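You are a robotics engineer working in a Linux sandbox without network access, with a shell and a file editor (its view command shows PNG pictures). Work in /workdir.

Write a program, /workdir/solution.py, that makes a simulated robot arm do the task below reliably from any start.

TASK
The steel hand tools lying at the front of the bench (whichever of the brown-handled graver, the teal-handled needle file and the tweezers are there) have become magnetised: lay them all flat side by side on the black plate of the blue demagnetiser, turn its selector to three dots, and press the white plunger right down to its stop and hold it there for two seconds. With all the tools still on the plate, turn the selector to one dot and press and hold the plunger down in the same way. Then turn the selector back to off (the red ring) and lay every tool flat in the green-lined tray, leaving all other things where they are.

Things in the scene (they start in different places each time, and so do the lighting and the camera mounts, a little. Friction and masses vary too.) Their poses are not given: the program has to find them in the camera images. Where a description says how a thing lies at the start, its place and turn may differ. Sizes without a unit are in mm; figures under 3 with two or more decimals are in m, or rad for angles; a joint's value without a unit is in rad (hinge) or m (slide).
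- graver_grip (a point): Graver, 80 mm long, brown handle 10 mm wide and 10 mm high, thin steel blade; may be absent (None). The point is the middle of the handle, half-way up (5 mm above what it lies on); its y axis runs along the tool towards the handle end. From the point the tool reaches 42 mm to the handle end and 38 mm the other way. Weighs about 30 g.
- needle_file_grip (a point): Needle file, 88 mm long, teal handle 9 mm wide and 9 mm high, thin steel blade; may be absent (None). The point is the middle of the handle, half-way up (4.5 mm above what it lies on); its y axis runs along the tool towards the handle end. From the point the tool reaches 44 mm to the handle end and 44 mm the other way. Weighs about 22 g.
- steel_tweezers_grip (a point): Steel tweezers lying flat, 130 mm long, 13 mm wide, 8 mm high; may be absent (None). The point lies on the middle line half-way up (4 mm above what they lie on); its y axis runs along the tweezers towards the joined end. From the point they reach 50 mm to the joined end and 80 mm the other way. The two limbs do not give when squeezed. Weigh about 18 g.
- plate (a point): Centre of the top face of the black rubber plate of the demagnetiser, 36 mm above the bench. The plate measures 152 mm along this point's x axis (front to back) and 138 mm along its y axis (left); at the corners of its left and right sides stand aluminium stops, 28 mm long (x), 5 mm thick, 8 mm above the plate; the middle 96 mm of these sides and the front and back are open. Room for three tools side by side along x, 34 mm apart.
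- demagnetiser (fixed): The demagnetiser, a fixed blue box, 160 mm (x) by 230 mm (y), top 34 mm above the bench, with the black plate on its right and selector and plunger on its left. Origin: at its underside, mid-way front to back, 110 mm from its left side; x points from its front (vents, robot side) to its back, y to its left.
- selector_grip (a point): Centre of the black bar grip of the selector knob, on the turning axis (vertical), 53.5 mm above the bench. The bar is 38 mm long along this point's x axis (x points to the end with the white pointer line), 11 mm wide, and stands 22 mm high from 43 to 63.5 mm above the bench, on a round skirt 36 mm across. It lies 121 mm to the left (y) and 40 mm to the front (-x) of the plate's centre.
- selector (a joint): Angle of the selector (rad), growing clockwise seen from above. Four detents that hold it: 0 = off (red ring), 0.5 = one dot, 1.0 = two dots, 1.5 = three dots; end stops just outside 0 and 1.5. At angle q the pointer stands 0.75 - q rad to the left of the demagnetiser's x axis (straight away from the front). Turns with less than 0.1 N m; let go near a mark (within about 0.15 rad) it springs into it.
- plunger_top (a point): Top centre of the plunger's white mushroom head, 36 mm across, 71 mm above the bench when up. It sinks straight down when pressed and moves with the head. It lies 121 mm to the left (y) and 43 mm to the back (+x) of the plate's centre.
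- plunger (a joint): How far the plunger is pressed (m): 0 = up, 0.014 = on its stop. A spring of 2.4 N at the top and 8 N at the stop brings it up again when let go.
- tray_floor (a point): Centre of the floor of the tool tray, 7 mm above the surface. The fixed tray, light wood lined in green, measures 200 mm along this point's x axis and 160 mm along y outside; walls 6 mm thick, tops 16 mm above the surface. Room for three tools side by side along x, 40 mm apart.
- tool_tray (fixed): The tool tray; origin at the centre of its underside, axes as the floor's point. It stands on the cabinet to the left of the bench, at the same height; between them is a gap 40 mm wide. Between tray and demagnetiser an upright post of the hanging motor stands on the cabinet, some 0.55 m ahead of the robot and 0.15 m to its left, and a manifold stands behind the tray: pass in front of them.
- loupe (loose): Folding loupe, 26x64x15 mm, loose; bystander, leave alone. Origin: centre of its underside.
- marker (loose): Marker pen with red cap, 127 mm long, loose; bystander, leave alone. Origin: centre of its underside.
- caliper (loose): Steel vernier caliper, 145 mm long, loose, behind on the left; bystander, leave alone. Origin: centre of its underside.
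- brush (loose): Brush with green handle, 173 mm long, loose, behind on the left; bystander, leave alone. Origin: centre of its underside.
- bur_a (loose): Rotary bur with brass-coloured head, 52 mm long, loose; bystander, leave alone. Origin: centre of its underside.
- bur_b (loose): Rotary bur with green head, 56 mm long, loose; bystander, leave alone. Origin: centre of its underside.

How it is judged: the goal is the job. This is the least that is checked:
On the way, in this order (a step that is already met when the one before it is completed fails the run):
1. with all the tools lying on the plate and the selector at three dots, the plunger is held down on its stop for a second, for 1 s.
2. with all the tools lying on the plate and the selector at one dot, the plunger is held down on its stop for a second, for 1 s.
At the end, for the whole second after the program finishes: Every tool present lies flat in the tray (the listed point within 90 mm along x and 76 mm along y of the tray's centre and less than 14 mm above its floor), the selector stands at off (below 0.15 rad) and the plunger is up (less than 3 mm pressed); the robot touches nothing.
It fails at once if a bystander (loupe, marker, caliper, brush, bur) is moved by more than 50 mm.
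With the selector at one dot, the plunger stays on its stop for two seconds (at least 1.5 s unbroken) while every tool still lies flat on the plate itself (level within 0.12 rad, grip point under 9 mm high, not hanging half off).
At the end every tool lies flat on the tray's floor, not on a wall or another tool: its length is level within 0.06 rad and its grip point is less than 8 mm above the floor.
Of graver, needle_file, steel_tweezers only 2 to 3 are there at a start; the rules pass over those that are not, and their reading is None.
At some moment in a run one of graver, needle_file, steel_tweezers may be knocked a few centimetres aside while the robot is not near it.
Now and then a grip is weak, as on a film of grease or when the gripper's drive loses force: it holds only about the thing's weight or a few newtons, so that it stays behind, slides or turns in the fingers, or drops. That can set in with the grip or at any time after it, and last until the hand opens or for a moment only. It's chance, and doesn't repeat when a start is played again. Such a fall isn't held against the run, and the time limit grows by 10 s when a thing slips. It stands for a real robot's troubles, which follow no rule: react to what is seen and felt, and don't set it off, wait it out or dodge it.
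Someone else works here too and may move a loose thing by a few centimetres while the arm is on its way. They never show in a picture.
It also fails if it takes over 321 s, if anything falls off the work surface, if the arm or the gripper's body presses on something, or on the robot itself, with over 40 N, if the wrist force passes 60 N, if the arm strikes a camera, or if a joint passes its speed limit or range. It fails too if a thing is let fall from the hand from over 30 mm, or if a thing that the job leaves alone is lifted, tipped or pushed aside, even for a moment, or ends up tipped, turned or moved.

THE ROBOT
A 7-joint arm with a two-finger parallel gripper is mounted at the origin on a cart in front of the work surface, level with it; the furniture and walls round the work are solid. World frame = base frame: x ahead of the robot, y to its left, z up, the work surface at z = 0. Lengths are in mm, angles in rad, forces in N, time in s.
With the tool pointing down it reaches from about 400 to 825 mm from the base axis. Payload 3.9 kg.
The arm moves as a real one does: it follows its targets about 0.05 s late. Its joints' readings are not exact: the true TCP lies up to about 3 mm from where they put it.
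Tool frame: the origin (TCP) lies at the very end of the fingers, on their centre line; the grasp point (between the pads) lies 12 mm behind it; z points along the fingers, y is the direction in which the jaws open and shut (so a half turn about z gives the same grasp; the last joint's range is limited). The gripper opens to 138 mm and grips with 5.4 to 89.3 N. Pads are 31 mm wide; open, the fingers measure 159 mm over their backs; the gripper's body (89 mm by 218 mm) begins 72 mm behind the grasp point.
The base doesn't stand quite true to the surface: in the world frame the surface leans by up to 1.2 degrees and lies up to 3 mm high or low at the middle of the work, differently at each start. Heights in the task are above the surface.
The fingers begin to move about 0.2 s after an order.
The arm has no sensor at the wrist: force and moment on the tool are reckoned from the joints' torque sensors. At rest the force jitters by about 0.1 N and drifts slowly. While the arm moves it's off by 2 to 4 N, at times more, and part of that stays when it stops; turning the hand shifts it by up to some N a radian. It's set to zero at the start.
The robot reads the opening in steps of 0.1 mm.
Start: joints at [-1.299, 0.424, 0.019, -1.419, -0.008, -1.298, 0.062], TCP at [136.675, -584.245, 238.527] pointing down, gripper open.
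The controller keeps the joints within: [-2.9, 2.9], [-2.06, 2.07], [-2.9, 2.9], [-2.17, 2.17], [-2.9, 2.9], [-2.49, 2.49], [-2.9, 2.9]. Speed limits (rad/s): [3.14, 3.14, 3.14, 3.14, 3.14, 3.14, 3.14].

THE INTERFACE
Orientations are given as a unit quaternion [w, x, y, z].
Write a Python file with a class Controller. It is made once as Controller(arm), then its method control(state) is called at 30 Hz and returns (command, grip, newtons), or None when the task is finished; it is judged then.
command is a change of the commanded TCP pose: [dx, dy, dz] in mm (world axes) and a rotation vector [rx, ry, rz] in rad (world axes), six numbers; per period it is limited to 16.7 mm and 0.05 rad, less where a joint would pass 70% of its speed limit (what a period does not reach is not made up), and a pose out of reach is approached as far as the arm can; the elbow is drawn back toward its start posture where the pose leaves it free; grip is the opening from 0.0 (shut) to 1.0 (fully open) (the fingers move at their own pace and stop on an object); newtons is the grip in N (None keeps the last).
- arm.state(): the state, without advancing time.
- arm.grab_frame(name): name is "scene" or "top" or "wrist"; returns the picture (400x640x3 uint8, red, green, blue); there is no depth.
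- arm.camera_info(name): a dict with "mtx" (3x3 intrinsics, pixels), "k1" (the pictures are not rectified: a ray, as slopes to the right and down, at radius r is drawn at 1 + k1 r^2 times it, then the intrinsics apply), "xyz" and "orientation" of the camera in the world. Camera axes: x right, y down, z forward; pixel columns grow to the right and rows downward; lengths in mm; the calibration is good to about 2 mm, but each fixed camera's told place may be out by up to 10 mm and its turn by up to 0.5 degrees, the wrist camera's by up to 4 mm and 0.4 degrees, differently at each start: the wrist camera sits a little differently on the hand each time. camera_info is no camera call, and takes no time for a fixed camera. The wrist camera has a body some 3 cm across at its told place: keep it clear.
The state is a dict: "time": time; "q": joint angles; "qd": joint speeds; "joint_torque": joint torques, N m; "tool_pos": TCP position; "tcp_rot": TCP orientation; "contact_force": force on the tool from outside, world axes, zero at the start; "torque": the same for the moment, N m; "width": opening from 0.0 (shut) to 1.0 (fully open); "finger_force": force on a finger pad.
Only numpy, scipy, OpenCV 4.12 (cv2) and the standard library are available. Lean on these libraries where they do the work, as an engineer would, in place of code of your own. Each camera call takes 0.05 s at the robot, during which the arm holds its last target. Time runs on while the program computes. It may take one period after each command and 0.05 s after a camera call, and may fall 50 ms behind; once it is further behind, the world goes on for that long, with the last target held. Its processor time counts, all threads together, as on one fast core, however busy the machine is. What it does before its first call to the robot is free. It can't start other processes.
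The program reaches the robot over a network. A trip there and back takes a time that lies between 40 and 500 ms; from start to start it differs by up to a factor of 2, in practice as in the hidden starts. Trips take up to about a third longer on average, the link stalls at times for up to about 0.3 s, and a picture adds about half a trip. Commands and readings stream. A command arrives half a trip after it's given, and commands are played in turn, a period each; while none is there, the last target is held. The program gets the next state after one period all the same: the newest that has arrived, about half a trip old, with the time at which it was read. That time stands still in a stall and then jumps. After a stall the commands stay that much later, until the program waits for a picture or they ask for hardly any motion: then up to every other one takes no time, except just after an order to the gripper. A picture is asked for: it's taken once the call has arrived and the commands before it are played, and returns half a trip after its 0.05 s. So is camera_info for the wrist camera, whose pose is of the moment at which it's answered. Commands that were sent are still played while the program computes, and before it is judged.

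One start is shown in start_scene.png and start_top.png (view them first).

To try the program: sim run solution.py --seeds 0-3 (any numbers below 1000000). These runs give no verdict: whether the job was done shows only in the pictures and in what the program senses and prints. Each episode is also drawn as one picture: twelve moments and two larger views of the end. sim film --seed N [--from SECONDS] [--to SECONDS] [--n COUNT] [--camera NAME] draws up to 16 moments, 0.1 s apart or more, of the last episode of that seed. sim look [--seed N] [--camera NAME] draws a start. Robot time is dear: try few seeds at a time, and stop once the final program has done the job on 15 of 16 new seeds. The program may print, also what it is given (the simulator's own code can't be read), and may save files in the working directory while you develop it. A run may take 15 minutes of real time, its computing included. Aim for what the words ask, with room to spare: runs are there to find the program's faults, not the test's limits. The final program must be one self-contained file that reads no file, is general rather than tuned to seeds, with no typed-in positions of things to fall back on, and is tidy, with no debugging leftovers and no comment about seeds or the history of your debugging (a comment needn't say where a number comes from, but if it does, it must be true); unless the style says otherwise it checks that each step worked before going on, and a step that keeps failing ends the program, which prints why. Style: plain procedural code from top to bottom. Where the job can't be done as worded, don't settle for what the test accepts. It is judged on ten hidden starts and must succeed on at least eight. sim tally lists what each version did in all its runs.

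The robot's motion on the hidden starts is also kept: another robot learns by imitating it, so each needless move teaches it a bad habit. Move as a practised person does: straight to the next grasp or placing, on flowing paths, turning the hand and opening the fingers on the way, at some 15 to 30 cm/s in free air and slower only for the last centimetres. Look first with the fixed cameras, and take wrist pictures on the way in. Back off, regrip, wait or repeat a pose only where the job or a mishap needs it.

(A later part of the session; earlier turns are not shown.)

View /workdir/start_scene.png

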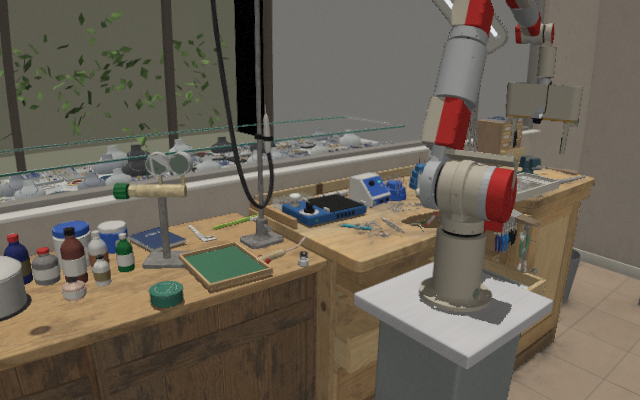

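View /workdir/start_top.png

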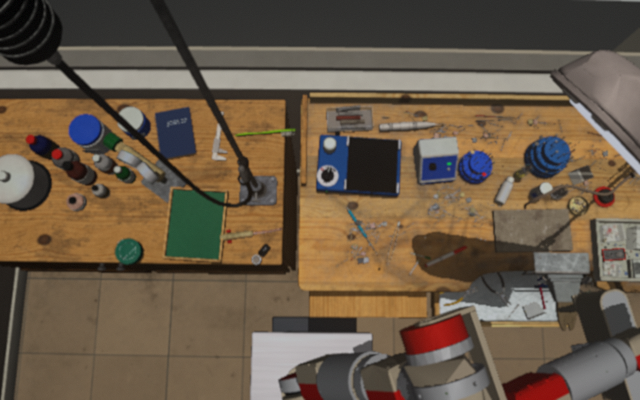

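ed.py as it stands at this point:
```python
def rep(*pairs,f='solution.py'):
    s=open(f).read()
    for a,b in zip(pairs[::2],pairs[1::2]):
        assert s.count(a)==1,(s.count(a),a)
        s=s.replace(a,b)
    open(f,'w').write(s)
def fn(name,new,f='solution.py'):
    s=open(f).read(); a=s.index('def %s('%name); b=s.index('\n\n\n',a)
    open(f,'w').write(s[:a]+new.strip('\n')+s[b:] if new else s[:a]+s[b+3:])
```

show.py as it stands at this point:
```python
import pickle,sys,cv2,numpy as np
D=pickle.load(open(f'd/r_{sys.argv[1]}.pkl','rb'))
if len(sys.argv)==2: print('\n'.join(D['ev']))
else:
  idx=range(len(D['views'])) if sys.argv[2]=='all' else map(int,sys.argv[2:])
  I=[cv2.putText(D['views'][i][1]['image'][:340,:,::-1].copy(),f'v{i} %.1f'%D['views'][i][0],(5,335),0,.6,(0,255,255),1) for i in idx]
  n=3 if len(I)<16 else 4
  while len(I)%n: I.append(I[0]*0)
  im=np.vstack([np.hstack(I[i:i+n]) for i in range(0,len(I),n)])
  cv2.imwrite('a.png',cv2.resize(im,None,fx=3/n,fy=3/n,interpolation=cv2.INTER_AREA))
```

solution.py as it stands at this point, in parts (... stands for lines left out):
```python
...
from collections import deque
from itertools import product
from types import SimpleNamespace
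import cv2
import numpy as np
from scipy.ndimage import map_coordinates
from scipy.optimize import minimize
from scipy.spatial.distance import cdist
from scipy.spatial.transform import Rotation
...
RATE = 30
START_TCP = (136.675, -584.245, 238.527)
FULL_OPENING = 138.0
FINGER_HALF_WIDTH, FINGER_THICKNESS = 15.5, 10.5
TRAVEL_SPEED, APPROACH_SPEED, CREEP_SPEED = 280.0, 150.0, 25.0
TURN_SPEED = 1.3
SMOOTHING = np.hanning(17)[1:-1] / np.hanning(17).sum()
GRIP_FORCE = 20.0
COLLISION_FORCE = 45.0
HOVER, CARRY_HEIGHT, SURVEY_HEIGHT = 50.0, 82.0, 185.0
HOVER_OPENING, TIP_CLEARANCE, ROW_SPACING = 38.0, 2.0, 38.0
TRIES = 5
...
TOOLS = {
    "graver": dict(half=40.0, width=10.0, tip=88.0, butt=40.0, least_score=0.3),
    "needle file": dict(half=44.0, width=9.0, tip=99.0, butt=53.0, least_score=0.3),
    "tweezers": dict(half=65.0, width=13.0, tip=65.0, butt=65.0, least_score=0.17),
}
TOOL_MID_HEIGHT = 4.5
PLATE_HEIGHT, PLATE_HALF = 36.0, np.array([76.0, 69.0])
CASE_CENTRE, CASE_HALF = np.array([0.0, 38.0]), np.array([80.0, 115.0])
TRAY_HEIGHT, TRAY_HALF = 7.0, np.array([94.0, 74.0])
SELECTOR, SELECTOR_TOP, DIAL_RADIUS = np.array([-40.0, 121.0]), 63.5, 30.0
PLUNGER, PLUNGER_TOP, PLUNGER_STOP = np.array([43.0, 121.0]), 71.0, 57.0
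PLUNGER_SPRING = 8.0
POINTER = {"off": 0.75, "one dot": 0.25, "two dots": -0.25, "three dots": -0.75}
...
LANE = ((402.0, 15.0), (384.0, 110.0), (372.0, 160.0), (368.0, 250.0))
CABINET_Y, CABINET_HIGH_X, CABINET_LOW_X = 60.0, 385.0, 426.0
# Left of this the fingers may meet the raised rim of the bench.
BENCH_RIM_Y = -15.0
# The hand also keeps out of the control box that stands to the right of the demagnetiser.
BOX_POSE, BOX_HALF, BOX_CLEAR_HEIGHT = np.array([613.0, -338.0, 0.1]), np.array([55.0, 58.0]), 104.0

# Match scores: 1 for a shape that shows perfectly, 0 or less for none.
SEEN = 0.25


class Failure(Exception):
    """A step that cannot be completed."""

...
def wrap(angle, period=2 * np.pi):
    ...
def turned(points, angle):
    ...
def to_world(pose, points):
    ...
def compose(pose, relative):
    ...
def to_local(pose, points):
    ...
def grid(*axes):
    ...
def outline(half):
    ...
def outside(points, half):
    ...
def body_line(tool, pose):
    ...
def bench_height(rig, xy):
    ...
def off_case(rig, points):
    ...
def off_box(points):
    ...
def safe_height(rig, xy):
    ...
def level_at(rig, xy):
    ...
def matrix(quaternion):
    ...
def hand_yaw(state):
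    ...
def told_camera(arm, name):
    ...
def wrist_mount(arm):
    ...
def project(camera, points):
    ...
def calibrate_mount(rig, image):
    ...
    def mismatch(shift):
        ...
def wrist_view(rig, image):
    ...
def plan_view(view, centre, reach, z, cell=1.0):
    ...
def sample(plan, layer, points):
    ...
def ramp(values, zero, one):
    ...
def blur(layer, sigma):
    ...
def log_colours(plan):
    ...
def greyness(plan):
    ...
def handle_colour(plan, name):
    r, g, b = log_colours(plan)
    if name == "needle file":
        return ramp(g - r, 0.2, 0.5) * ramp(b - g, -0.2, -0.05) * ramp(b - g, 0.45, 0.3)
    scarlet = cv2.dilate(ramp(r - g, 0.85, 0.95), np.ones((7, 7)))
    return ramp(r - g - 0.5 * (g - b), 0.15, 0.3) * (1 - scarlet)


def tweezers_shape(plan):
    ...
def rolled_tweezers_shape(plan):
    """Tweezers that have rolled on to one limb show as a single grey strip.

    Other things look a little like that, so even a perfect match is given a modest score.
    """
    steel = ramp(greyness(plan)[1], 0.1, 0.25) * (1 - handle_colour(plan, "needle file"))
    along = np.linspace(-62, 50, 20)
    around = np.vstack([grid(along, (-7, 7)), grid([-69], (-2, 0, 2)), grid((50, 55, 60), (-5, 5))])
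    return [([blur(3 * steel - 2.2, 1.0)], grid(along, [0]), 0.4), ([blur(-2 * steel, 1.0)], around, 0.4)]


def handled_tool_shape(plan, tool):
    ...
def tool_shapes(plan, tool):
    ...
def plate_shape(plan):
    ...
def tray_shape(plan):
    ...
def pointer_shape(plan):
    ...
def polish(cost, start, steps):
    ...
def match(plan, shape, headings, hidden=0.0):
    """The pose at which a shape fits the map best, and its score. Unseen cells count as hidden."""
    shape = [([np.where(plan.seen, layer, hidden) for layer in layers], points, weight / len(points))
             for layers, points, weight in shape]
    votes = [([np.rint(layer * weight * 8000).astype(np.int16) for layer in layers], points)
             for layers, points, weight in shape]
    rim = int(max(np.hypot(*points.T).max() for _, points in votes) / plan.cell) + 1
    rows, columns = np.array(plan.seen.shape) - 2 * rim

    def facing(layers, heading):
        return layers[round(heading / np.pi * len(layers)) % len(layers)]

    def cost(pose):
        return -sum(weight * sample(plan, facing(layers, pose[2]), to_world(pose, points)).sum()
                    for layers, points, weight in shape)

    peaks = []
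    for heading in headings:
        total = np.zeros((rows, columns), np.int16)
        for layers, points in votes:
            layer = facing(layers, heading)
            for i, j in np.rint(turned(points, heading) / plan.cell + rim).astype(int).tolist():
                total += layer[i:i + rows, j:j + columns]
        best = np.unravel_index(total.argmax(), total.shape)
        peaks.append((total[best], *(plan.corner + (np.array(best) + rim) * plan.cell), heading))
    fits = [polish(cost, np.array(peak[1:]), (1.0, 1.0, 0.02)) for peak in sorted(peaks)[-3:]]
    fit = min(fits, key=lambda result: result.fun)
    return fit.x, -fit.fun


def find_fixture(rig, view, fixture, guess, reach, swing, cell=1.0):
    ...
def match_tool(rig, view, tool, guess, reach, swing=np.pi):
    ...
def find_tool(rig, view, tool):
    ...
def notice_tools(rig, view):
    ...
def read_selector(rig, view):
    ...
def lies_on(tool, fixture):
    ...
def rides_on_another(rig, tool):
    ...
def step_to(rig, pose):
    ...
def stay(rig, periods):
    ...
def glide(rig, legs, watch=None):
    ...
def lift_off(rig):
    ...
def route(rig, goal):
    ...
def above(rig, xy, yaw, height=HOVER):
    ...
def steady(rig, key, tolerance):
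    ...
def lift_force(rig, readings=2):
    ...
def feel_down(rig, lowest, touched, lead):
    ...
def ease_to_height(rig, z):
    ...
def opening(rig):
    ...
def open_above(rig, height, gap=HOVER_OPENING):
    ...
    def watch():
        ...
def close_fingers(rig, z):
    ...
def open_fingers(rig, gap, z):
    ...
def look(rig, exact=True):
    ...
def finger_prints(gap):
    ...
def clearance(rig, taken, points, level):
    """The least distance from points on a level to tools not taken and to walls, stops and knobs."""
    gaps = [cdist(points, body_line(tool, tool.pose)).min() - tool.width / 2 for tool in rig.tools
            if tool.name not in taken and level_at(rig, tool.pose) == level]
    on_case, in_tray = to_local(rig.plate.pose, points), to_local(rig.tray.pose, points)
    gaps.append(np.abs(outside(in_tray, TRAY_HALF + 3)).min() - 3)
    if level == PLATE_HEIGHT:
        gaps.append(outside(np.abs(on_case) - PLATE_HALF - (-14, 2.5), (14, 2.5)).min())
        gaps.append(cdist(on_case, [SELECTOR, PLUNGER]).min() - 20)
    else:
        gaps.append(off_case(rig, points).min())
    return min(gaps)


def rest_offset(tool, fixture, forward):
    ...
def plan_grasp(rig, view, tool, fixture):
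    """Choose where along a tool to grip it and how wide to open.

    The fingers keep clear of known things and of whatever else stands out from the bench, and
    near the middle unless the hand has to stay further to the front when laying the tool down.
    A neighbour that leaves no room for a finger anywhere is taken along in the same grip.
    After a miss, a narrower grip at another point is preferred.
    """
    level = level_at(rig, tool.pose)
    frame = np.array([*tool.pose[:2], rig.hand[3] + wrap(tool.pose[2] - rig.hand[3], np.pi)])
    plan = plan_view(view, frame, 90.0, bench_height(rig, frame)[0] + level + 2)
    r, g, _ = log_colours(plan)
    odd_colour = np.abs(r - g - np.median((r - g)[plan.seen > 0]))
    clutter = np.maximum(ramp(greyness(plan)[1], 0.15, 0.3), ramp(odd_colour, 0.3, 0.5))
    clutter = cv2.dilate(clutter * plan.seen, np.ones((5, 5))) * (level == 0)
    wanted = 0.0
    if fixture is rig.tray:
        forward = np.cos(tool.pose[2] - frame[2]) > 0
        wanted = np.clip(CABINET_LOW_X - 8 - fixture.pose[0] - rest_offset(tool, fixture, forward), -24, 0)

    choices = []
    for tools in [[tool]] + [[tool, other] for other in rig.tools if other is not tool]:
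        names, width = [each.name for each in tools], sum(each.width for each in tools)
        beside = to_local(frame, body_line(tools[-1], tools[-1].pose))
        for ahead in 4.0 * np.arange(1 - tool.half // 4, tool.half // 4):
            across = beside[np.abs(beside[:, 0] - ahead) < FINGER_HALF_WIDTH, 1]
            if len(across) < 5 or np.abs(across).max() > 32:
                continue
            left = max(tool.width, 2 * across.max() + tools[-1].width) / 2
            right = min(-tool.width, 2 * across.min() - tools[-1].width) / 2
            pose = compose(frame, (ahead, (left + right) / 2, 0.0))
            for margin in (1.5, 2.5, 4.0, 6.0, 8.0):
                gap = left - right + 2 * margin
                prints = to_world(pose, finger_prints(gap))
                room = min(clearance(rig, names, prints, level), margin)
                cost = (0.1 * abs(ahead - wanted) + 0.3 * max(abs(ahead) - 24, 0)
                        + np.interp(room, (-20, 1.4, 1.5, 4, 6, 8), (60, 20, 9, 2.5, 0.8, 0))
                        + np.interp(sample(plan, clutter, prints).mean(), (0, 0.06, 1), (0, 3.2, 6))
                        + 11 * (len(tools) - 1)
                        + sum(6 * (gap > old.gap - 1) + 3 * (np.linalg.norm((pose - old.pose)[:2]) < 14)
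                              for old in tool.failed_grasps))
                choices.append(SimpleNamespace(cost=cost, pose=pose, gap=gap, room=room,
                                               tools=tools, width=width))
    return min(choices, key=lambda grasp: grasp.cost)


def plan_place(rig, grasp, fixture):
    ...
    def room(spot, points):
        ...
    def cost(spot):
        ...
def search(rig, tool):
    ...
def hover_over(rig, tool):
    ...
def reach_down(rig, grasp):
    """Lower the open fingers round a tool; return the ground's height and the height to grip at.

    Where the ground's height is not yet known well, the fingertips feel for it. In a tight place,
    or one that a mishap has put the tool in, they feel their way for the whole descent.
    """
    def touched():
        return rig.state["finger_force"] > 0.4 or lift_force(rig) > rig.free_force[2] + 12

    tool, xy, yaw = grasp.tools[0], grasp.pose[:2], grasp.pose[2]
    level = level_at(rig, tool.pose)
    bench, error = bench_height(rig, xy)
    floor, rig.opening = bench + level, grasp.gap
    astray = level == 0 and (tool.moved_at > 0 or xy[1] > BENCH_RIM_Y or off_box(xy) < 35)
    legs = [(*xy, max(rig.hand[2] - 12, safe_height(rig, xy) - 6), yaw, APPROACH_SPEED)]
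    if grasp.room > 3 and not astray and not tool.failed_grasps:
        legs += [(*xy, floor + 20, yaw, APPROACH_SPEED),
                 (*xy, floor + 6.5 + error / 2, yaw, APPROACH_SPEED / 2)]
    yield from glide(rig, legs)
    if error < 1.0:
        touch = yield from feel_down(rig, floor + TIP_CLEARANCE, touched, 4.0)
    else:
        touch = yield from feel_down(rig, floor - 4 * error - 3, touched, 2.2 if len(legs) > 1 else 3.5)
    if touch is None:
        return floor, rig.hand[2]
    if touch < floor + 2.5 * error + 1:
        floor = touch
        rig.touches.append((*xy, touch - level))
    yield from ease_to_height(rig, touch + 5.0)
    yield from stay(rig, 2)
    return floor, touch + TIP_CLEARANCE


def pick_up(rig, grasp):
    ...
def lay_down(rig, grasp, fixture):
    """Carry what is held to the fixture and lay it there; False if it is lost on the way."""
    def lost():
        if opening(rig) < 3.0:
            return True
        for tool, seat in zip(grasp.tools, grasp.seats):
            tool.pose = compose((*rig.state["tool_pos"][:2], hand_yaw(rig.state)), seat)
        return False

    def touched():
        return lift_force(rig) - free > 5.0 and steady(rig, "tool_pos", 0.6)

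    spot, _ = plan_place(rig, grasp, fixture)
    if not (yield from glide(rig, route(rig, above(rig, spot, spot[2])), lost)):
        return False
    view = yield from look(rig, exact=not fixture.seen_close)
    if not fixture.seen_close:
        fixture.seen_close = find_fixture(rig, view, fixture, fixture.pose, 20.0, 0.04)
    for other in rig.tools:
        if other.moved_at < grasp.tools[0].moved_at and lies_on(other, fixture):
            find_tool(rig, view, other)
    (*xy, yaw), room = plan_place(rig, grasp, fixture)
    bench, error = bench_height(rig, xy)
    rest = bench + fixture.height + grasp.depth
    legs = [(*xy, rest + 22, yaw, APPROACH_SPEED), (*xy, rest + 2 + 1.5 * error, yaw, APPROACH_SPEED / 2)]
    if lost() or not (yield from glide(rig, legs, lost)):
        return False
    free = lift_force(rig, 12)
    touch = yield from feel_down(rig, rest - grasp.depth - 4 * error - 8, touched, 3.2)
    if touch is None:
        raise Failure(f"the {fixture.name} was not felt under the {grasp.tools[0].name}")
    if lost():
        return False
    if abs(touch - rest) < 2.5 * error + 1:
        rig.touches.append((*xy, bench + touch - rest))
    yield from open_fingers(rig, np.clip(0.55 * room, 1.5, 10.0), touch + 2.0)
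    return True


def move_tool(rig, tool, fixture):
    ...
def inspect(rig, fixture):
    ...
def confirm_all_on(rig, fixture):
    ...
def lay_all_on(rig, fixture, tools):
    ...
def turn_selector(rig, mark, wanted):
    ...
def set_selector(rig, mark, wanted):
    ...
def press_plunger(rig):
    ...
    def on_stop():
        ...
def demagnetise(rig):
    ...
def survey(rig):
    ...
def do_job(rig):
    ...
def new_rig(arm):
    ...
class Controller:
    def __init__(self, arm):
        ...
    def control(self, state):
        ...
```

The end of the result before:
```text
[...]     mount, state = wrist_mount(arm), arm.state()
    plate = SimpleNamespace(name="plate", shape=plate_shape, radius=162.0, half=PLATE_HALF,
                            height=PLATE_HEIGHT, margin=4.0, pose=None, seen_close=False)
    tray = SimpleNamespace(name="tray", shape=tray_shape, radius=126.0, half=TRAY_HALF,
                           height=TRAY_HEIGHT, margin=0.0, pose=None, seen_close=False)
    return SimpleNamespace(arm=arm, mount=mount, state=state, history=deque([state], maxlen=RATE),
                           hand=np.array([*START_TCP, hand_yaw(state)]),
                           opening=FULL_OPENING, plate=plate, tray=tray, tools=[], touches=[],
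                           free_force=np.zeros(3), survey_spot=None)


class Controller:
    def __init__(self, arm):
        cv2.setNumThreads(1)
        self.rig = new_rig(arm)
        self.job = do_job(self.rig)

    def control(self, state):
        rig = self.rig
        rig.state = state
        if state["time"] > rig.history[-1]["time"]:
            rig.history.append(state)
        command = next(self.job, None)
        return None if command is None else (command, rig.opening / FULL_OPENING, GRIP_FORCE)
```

```bash
cd /workdir; python3 - <<'E'
from ed import rep
rep('        gaps.append(off_case(rig, points).min())','        gaps += [off_case(rig, points).min(), off_box(points).min()]',
'grid(along, [0]), 0.4), ([blur(-2','grid(along, [0]), 0.4),\n            ([blur(-2',
'''        forward = np.cos(tool.pose[2] - frame[2]) > 0
        wanted = np.clip(CABINET_LOW_X - 8 - fixture.pose[0] - rest_offset(tool, fixture, forward), -24, 0)
''','''        rest_x = fixture.pose[0] + rest_offset(tool, fixture, np.cos(tool.pose[2] - frame[2]) > 0)
        wanted = np.clip(CABINET_LOW_X - 8 - rest_x, -24, 0)
''','APPROACH_SPEED), (*xy, rest + 2 +','APPROACH_SPEED),\n            (*xy, rest + 2 +',
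'(-20, 1.4, 1.5, 4, 6, 8), (60,','(-20, 1.4, 1.5, 4, 6, 8), (99,',
"Unseen cells count as hidden.","An unseen cell scores `hidden`.",
"# Match scores: 1 for a shape that shows perfectly, 0 or less for none.","# The least match score for plate, tray and pointer; a shape that shows perfectly scores 1.")
E
cat solution.py hooks.py drop.py > dev2.py; sim run dev2.py --seeds 24 | grep -v drawn; python3 show.py 232780 | awk '$1>50' | grep -v look | head -20
```

```text
seed 24: ran (84.22 s, 2.29 s of it while the program computed)
  peaks (forces smoothed over 0.04 s; joint_speed as a share of its limit): {'wrist_N': 21.51, 'joint_speed': 0.46}; upsets: ['graver was moved 35 mm at 2.3 s', 'needle_file knocked at 33.8 s']
  printed:
    56.6 missed the needle file: the fingers stopped at 0.5 mm
    63.1 missed the needle file: the fingers stopped at 0.5 mm
    69.4 missed the needle file: the fingers stopped at 0.5 mm
    76.2 missed the needle file: the fingers stopped at 0.5 mm
    82.4 missed the needle file: the fingers stopped at 0.5 mm
    82.7 stopped: the needle file could not be brought to the tray
    id 232780
1 run
52.1 v12 match_tool needle file [ 576.96 -277.52    0.24] 0.85 d [0.62 1.72]
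52.1 v12 plan_grasp [40. -0.] 12.000000000000036 1 49.4
55.9 v12 feel_down 33.3 low -1.3 ff 1.2 F 0.7 [ 538.07 -286.86   30.49    0.24] [-3.26  0.67]
56.6 v12 close_fingers 0.5 [-0.85  0.74 -2.7 ] 0.0
56.6 v12 missed the needle file: the fingers stopped at 0.5 mm
58.2 v13 match_tool needle file [ 575.29 -277.63    0.23] 0.85 d [-1.68 -0.11]
58.2 v13 plan_grasp [40.  0.] 25.000000000000046 1 51.6
62.2 v13 feel_down 32.3 low -1.3 ff 1.1 F 0.5 [ 536.37 -286.89   29.03    0.23] [-3.27  0.67]
63.1 v13 close_fingers 0.5 [-1.35  0.48 -2.56] 0.0
63.1 v13 missed the needle file: the fingers stopped at 0.5 mm
64.7 v14 match_tool needle file [ 575.21 -277.77    0.23] 0.86 d [-0.08 -0.14]
64.7 v14 plan_grasp [40.  0.] 12.000000000000034 1 54.6
68.7 v14 feel_down 31.1 low -1.3 ff 1.9 F 0.8 [ 536.3  -287.04   28.      0.23] [-3.27  0.68]
69.4 v14 close_fingers 0.5 [-1.21  0.39 -2.68] 0.0
69.4 v14 missed the needle file: the fingers stopped at 0.5 mm
71.0 v15 match_tool needle file [ 576.9  -277.16    0.24] 0.84 d [1.7  0.61]
71.0 v15 plan_grasp [40.  0.] 12.000000000000023 1 70.3
75.5 v15 feel_down 33.5 low -1.3 ff 1.5 F 2.6 [ 538.02 -286.55   30.35    0.24] [-3.26  0.67]
76.2 v15 close_fingers 0.5 [-1.81  0.93 -2.92] 0.0
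76.2 v15 missed the needle file: the fingers stopped at 0.5 mm
```

```bash
cd /workdir; python3 - <<'E'
from ed import rep
rep('4.0 * np.arange(1 - tool.half // 4, tool.half // 4)','np.linspace(-1, 1, 25) * (tool.half + 6)','len(across) < 5 or','len(across) < 3 or')
E
cat solution.py hooks.py drop.py > dev2.py; sim run dev2.py --seeds 24 | grep -v drawn; python3 show.py 232780 | awk '$1>50' | grep -v look | head -20
```

```text
seed 24: ran (65.59 s, 1.8 s of it while the program computed)
  peaks (forces smoothed over 0.04 s; joint_speed as a share of its limit): {'wrist_N': 21.78, 'joint_speed': 0.47}; upsets: ['graver was moved 35 mm at 2.0 s', 'needle_file knocked at 33.2 s']
  printed:
    64.1 done: needle file, graver, tweezers
    id 232780
1 run
51.5 v12 match_tool needle file [ 575.31 -278.69    0.2 ] 0.8 d [0.37 1.64]
51.5 v12 plan_grasp [50.  0.] 25.00000000000002 1 12.8
56.8 v12 feel_down None low -1.4 ff 0.0 F -1.6 [ 526.28 -288.5    -1.37    0.2 ] [-3.37  0.69]
57.2 v12 close_fingers 8.7 [ 0.34 -0.2  -0.21] 19.995113611221313
57.2 v12 plan_place [335.49 361.09   0.08] 10.500000000000014
61.2 v13 match_tool graver [379.35 326.6    0.08] 0.82 d [2.03 0.5 ]
61.2 v13 match_tool tweezers [387.37 288.28   0.08] 0.89 d [-0.23  0.21]
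61.2 v13 plan_place [335.49 361.09   0.08] 10.500000000000014
62.5 v13 feel_down 13.1 low 1.0 ff 20.1 F 11.7 [335.49 361.09  10.02   0.08] [4.38 0.6 ]
64.1 v14 match_tool needle file [385.09 366.32   0.08] 0.98 d [-0.69  0.78]
64.1 v14 match_tool graver [378.96 326.71   0.08] 0.81 d [-0.39  0.11]
64.1 v14 match_tool tweezers [387.29 288.52   0.08] 0.89 d [-0.09  0.24]
64.1 v14 done: needle file, graver, tweezers
```

```bash
cd /workdir; sim run solution.py --seeds 1000-1007 | tee f1.txt
```

```text
seed 1000: ran (92.84 s, 3.47 s of it while the program computed)
  peaks (forces smoothed over 0.04 s; joint_speed as a share of its limit): {'wrist_N': 25.5, 'joint_speed': 0.41}; upsets: ['graver was moved 30 mm at 2.1 s', 'graver knocked at 66.8 s']
  printed:
    the needle file slipped from the fingers
    done: tweezers, needle file, graver
seed 1001: ran (88.92 s, 3.4 s of it while the program computed)
  peaks (forces smoothed over 0.04 s; joint_speed as a share of its limit): {'wrist_N': 27.41, 'joint_speed': 0.37}; upsets: ['graver was moved 31 mm at 3.0 s', 'needle_file knocked at 65.9 s']
  printed:
    done: tweezers, graver, needle file
seed 1002: ran (90.04 s, 4.22 s of it while the program computed)
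  peaks (forces smoothed over 0.04 s; joint_speed as a share of its limit): {'wrist_N': 23.38, 'joint_speed': 0.48}; upsets: ['graver knocked at 66.9 s']
  printed:
    done: tweezers, needle file, graver
seed 1003: ran (35.77 s, 3.17 s of it while the program computed)
  peaks (forces smoothed over 0.04 s; joint_speed as a share of its limit): {'wrist_N': 18.7, 'joint_speed': 0.42}; upsets: ['graver was moved 34 mm at 2.9 s', 'needle_file knocked at 10.5 s']
  printed:
    the graver is not where it was
    the graver is not where it was
    the graver is not where it was
    the graver is not where it was
    the graver is not where it was
    stopped: the graver could not be brought to the plate
seed 1004: ran (92.5 s, 5.62 s of it while the program computed)
  peaks (forces smoothed over 0.04 s; joint_speed as a share of its limit): {'wrist_N': 18.28, 'joint_speed': 0.38}; upsets: ['graver was moved 32 mm at 3.0 s', 'steel_tweezers knocked at 62.2 s']
  printed:
    done: tweezers, needle file, graver
seed 1005: ran (69.68 s, 2.25 s of it while the program computed)
  peaks (forces smoothed over 0.04 s; joint_speed as a share of its limit): {'wrist_N': 19.01, 'joint_speed': 0.37}
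  printed:
    done: tweezers, graver
seed 1006: ran (90.33 s, 3.53 s of it while the program computed)
  peaks (forces smoothed over 0.04 s; joint_speed as a share of its limit): {'wrist_N': 16.56, 'joint_speed': 0.39}; upsets: ['graver was moved 27 mm at 2.4 s', 'needle_file knocked at 60.4 s']
  printed:
    done: tweezers, needle file, graver
seed 1007: ran (90.31 s, 4.34 s of it while the program computed)
  peaks (forces smoothed over 0.04 s; joint_speed as a share of its limit): {'wrist_N': 21.34, 'joint_speed': 0.39}; upsets: ['graver was moved 19 mm at 2.1 s', 'graver knocked at 68.0 s']
  printed:
    done: tweezers, needle file, graver
seed 1000 drawn, picture: /workdir/pics/film_58_1000.png
seed 1001 drawn, picture: /workdir/pics/film_58_1001.png
seed 1002 drawn, picture: /workdir/pics/film_58_1002.png
seed 1003 drawn, picture: /workdir/pics/film_58_1003.png
seed 1004 drawn, picture: /workdir/pics/film_58_1004.png
seed 1005 drawn, picture: /workdir/pics/film_58_1005.png
seed 1006 drawn, picture: /workdir/pics/film_58_1006.png
seed 1007 drawn, picture: /workdir/pics/film_58_1007.png
8 run
```

```bash
cd /workdir; cat solution.py hooks.py > dev.py; sim run dev.py --seeds 1003 | tee out.txt; n=$(grep -o 'id [0-9]*' out.txt | cut -c4-); python3 show.py $n | head -50; python3 show.py $n 0 1 3 4 5 6
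```

View /workdir/a.png

View /workdir/pics/film_58_1000.png

```text
seed 1003: ran (105.87 s, 2.08 s of it while the program computed)
  peaks (forces smoothed over 0.04 s; joint_speed as a share of its limit): {'wrist_N': 18.82, 'joint_speed': 0.72}; upsets: ['graver was moved 34 mm at 2.3 s', 'needle_file knocked at 10.5 s']
  printed:
    63.0 the plunger was not held on its stop
    73.0 the plunger was not held on its stop
    83.1 the plunger was not held on its stop
    93.2 the plunger was not held on its stop
    103.2 the plunger was not held on its stop
    104.4 stopped: the plunger cannot be held on its stop
    id 226698
seed 1003 drawn, picture: /workdir/pics/film_59_1003.png
1 run
0.1 v-1 find_fixture plate True [ 596.3  -157.93   -0.05]
0.1 v-1 find_fixture tray True [412.84 343.98  -0.06]
3.5 v0 look [ 401.3  -107.93  185.      0.  ] [-0.52 -0.34 -0.21]
3.5 v0 find_fixture plate True [ 591.84 -161.55   -0.06]
3.5 v0 match_tool graver [434.3  -26.4   -2.11] 0.76 d [ 32.47 125.15]
3.5 v0 match_tool needle file [ 345.7  -254.16    1.39] 0.89 d [ -56.13 -102.61]
3.5 v0 match_tool tweezers [ 405.78 -180.01   -0.46] 0.7 d [  3.94 -28.46]
6.2 v1 look [ 405.78 -180.01   50.     -0.46] [0.23 0.29 0.  ]
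6.2 v1 match_tool tweezers [ 402.1  -180.43   -0.47] 0.68 d [-3.67 -0.42]
6.2 v1 match_tool needle file [ 344.56 -254.62    1.38] 0.81 d [-1.14 -0.46]
6.2 v1 plan_grasp [0. 0.] 29.00000000000001 1 4.4
8.1 v1 feel_down -1.1 low -17.6 ff 4.0 F 2.7 [ 402.1  -180.43   -2.86   -0.47] [0.   3.65]
8.8 v1 close_fingers 12.2 [-1.52  0.49 -0.91] 19.995751471378753
8.8 v1 plan_place [ 593.98 -123.61   -0.06] 32.50000000000002
10.9 v2 look [ 593.98 -123.61   85.33   -0.06] [0.52 1.32 0.22]
10.9 v2 find_fixture plate True [ 592.75 -161.82   -0.06]
10.9 v2 plan_place [ 594.9  -123.88   -0.06] 32.49999999999995
12.5 v2 feel_down 34.9 low 18.2 ff 20.1 F 6.1 [ 594.9  -123.88   31.79   -0.06] [-0.67  2.29]
15.0 v3 look [434.3  -26.4   49.08   1.03] [1.08 0.25 1.69]
15.0 v3 match_tool graver [432.13 -27.86  -2.12] 0.3 d [-2.18 -1.47]
15.0 v3 match_tool graver [432.13 -27.84  -2.12] 0.3 d [-2.17 -1.44]
15.0 v3 plan_grasp [0. 0.] 26.00000000000005 1 0.0
16.6 v3 feel_down -0.5 low -10.1 ff 8.4 F 5.5 [432.13 -27.84  -1.9    1.02] [-0.91  1.55]
17.4 v3 close_fingers 9.5 [0.06 0.02 0.48] 19.991277158260345
17.4 v3 plan_place [ 608.73 -162.73   -0.06] 16.073023358255934
19.7 v4 look [ 608.73 -162.73   83.66   -0.06] [ 0.48  2.55 -0.34]
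19.7 v4 match_tool tweezers [ 600.2  -119.5    -0.05] 0.47 d [5.23 4.44]
19.7 v4 match_tool tweezers [ 600.19 -119.5    -0.05] 0.47 d [5.23 4.43]
19.7 v4 plan_place [ 608.73 -162.73   -0.06] 20.907803198271086
21.6 v4 feel_down 35.5 low 23.3 ff 20.0 F 7.2 [ 608.73 -162.73   32.36   -0.06] [-2.34  0.6 ]
24.7 v5 look [ 344.56 -254.62   48.95    1.38] [-1.21  1.22 -0.63]
24.7 v5 match_tool needle file [ 353.7  -292.72    1.11] -0.24 d [  9.14 -38.11]
24.7 v5 match_tool needle file [ 265.99 -222.51    1.53] 0.95 d [-78.57  32.1 ]
26.2 v6 look [ 265.99 -222.51   49.69    1.53] [ 4.77 -1.45  2.07]
26.2 v6 match_tool needle file [ 265.5  -222.4     1.52] 0.87 d [-0.5   0.12]
26.2 v6 plan_grasp [0. 0.] 25.000000000000046 1 0.0
31.5 v6 feel_down -0.3 low -8.3 ff 0.4 F -0.1 [ 265.5  -222.4    -2.52    1.52] [-0.3   1.24]
32.2 v6 close_fingers 8.7 [ 5.73 -5.88  2.73] 19.999725222587585
32.2 v6 plan_place [ 572.3  -198.73   -0.06] 16.136720453554297
34.8 v7 look [ 572.3  -198.73   83.37   -0.06] [ 4.52 -2.32  2.17]
34.8 v7 match_tool tweezers [ 597.89 -122.42   -0.06] 0.86 d [-2.3  -2.91]
34.8 v7 match_tool graver [ 611.84 -162.01    3.09] 0.81 d [3.51 0.58]
34.8 v7 plan_place [ 572.3  -198.73   -0.06] 16.136720453554297
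36.5 v7 feel_down 39.5 low 23.5 ff 20.0 F 5.0 [ 572.3  -198.73   36.39   -0.06] [-2.63  0.47]
38.6 v8 look [559.65 -38.76  96.28  -0.06] [ 5.36 -2.38  2.55]
38.6 v8 match_tool tweezers [ 597.84 -124.41   -0.05] 0.94 d [-0.06 -1.99]
38.6 v8 match_tool graver [ 610.83 -163.01    3.09] 0.98 d [-1.01 -1.  ]
38.6 v8 match_tool needle file [ 583.73 -201.88   -0.06] 0.94 d [ 6.02 -0.78]
38.6 v8 find_fixture plate True [ 592.14 -162.69   -0.06]
38.6 v8 read_selector one dot
```

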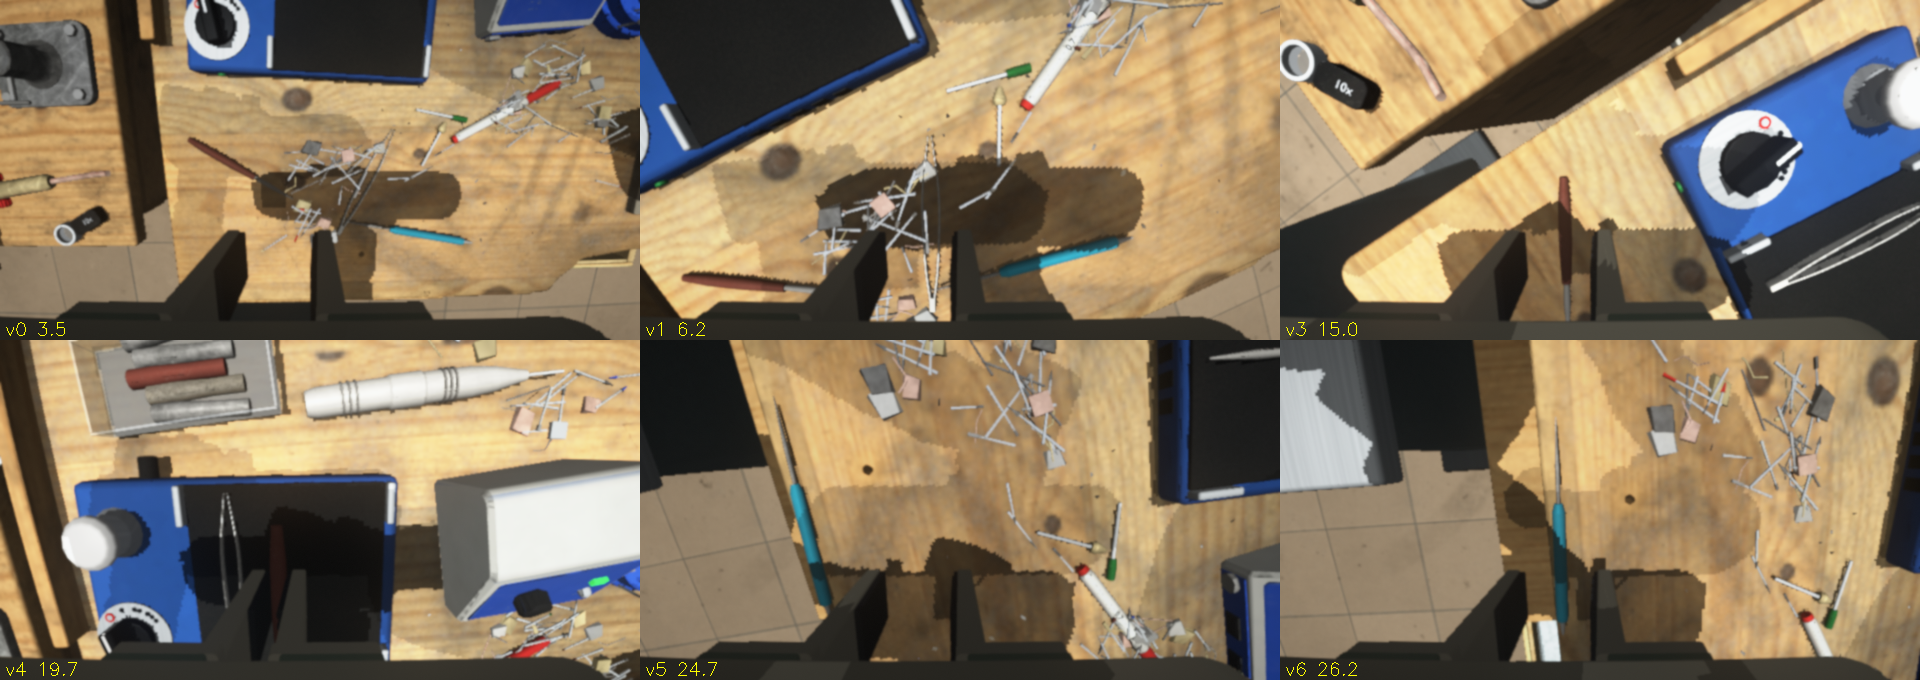

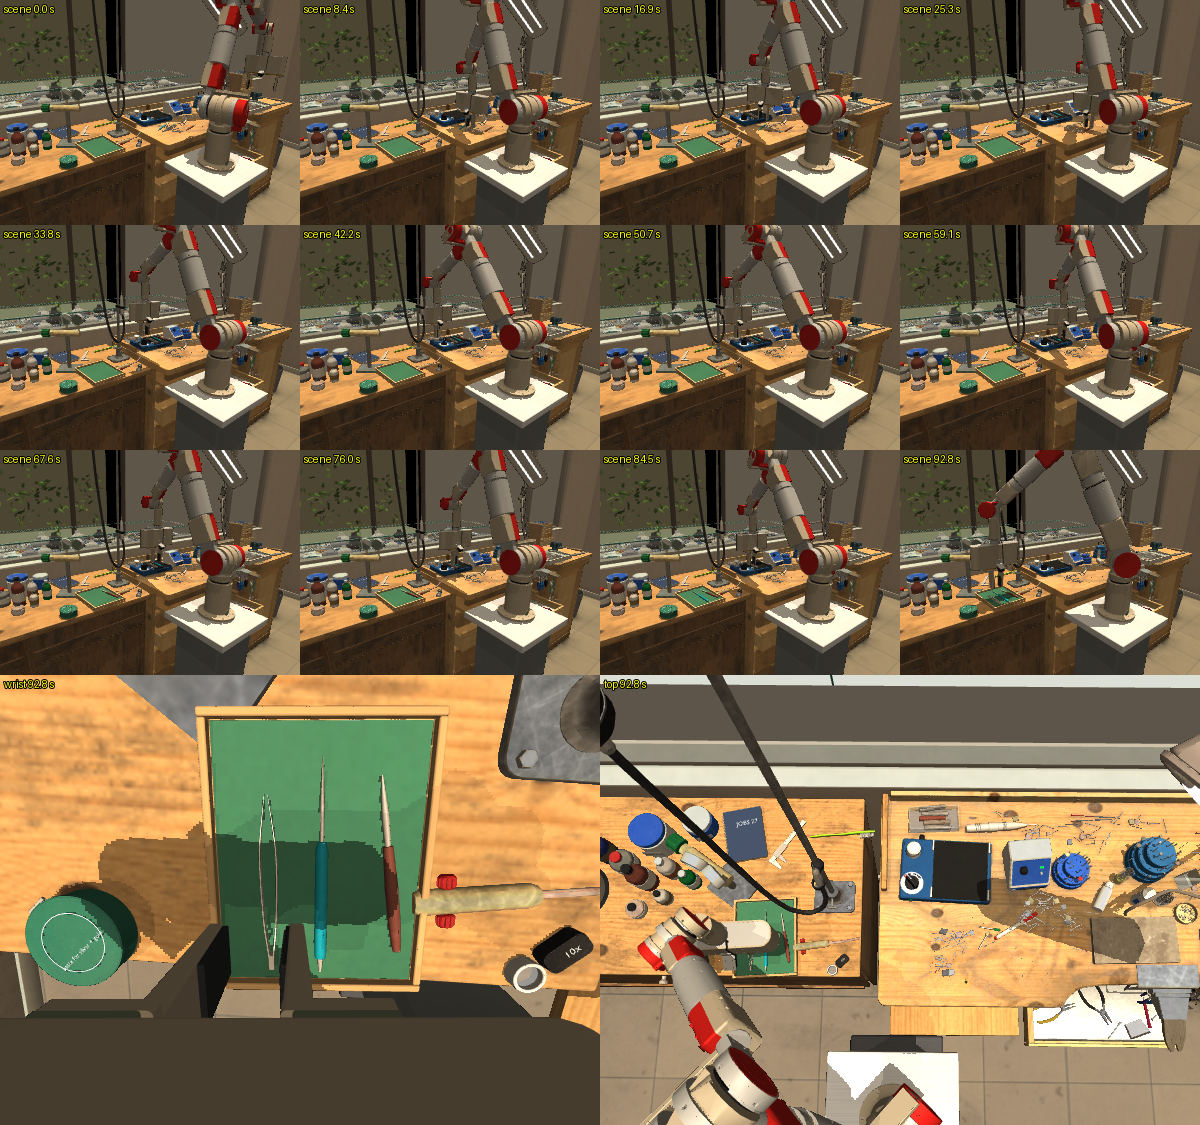

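```bash
cd /workdir; cat > t4.py <<'E'
import pickle,glob,re,numpy as np,solution as S,cv2
from types import SimpleNamespace as N
cv2.setNumThreads(1); T=[];F=[]
for f in sorted(glob.glob('d/r_*')):
  D=pickle.load(open(f,'rb')); rig=N(plate=N(pose=D['fix'][0]),tray=N(pose=D['fix'][1]),touches=D['fix'][2]); seen=set()
  t=N(name='graver',pose=None,**S.TOOLS['graver'])
  for e in D['ev']:
    m=re.search(r'v(\d+) match_tool graver \[(.*?)\] (\S+)',e)
    if m and float(m[3])>.28 and int(m[1]) not in seen:
      k=int(m[1]); seen.add(k); T.append((round(float(S.match_tool(rig,D['views'][k][1],t,np.array(m[2].split(),float),0.,.2)[1]),2),float(m[3]),f[4:10],k))
  for k in (0,1,3,5):
    p,s=S.match_tool(rig,D['views'][k][1],t,np.array([410,-160,0]),(90,190))
    if k not in seen: F.append((round(float(s),2),f[4:10],k,p[:2].round().tolist()))
print(len(T),sorted(T)[:8]); print([x for x in sorted(F) if .2<x[0]<.6])
E
python3 - <<'E'
import pickle,solution as S,numpy as np,glob,re
np.set_printoptions(precision=3,suppress=True)
D=pickle.load(open('d/r_226698.pkl','rb')); p=np.array([432.1,-27.8,-2.12]); pl=S.plan_view(D['views'][3][1],p,60.,3); r,g,b=S.log_colours(pl)
for t in (0,9): print(S.sample(pl,r-g-.5*(g-b),S.to_world(p,S.grid(np.linspace(-35,35,10),[t]))))
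for st,h,o in D['log'][600:1200:60]: print(round(st['time']),S.matrix(st['tcp_rot'])[:2,2],S.hand_yaw(st)-h[3],st['q'])
for n in ('needle file',):
  print(sorted(float(m) for f in glob.glob('d/r_*') for e in pickle.load(open(f,'rb'))['ev'] for m in re.findall('match_tool '+n+r' \[.*?\] (\S+)',e))[:40])
from ed import rep
rep('''    return ramp(r - g - 0.5 * (g - b), 0.15, 0.3) * (1 - scarlet)''','''    # Glare washes out the colour of dark things, so less redness is asked of them.
    redness = (r - g - 0.5 * (g - b)) * (1 + 0.6 * ramp(g, np.log(75), np.log(45)))
    ground = cv2.morphologyEx(redness, cv2.MORPH_OPEN, np.ones((15, 15)))
    return ramp(redness - np.maximum(ground, 0.03), 0.12, 0.27) * (1 - scarlet)''')
E
python3 t4.py
```

```text
[0.396 0.397 0.368 0.217 0.226 0.243 0.262 0.267 0.29  0.288]
[-0.046 -0.053 -0.042  0.01   0.029  0.035  0.054  0.059  0.037  0.036]
24 [ 0.003 -0.002] -0.194103979880361 [-0.525  0.343  0.092 -2.004 -0.045 -0.793 -1.474]
26 [ 0.009 -0.001] -0.010129182969183637 [-0.022  0.414 -0.706 -2.159  0.426 -0.698 -2.532]
28 [-0.001  0.001] -0.010157489401777076 [ 0.029  0.643 -0.861 -2.169  0.798 -0.688 -2.9  ]
30 [-0.003  0.002] -0.011098467462056227 [ 0.018  0.646 -0.847 -2.17   0.799 -0.68  -2.9  ]
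32 [-0.006  0.   ] -0.011533025853242673 [ 0.023  0.644 -0.853 -2.163  0.786 -0.687 -2.887]
34 [0.003 0.005] 0.19907905733839215 [ 0.254  0.876 -1.042 -1.587  0.814 -1.164 -1.224]
36 [0.002 0.003] -0.010862850622358068 [ 0.041  0.781 -0.546 -1.516  0.462 -0.974 -0.571]
38 [0.003 0.005] -0.00612422869455307 [ 0.194  0.551 -0.31  -1.642  0.201 -0.976 -0.122]
41 [-0.004  0.006] 0.12366111780910025 [ 0.071  0.572 -0.124 -1.721  0.097 -0.858 -0.273]
43 [0.003 0.001] -0.27451025557149766 [ 0.122  0.542 -0.2   -1.689  0.131 -0.92   0.555]
[-0.5, -0.35, -0.24, -0.16, -0.15, -0.11, -0.03, 0.0, 0.0, 0.01, 0.02, 0.03, 0.04, 0.05, 0.05, 0.06, 0.09, 0.09, 0.11, 0.12, 0.13, 0.13, 0.16, 0.16, 0.17, 0.2, 0.2, 0.21, 0.26, 0.26, 0.26, 0.26, 0.36, 0.36, 0.36, 0.37, 0.37, 0.38, 0.38, 0.38]
214 [(0.35, 0.33, '198487', 11), (0.38, 0.42, '232907', 3), (0.39, 0.39, '226153', 11), (0.44, 0.44, '241996', 3), (0.44, 0.46, '276902', 11), (0.47, 0.48, '232907', 1), (0.55, 0.53, '198487', 6), (0.56, 0.59, '197168', 11)]
[(0.29, '237925', 1, [452.0, -28.0]), (0.41, '243254', 1, [461.0, -49.0]), (0.5, '255351', 3, [435.0, -58.0])]
```

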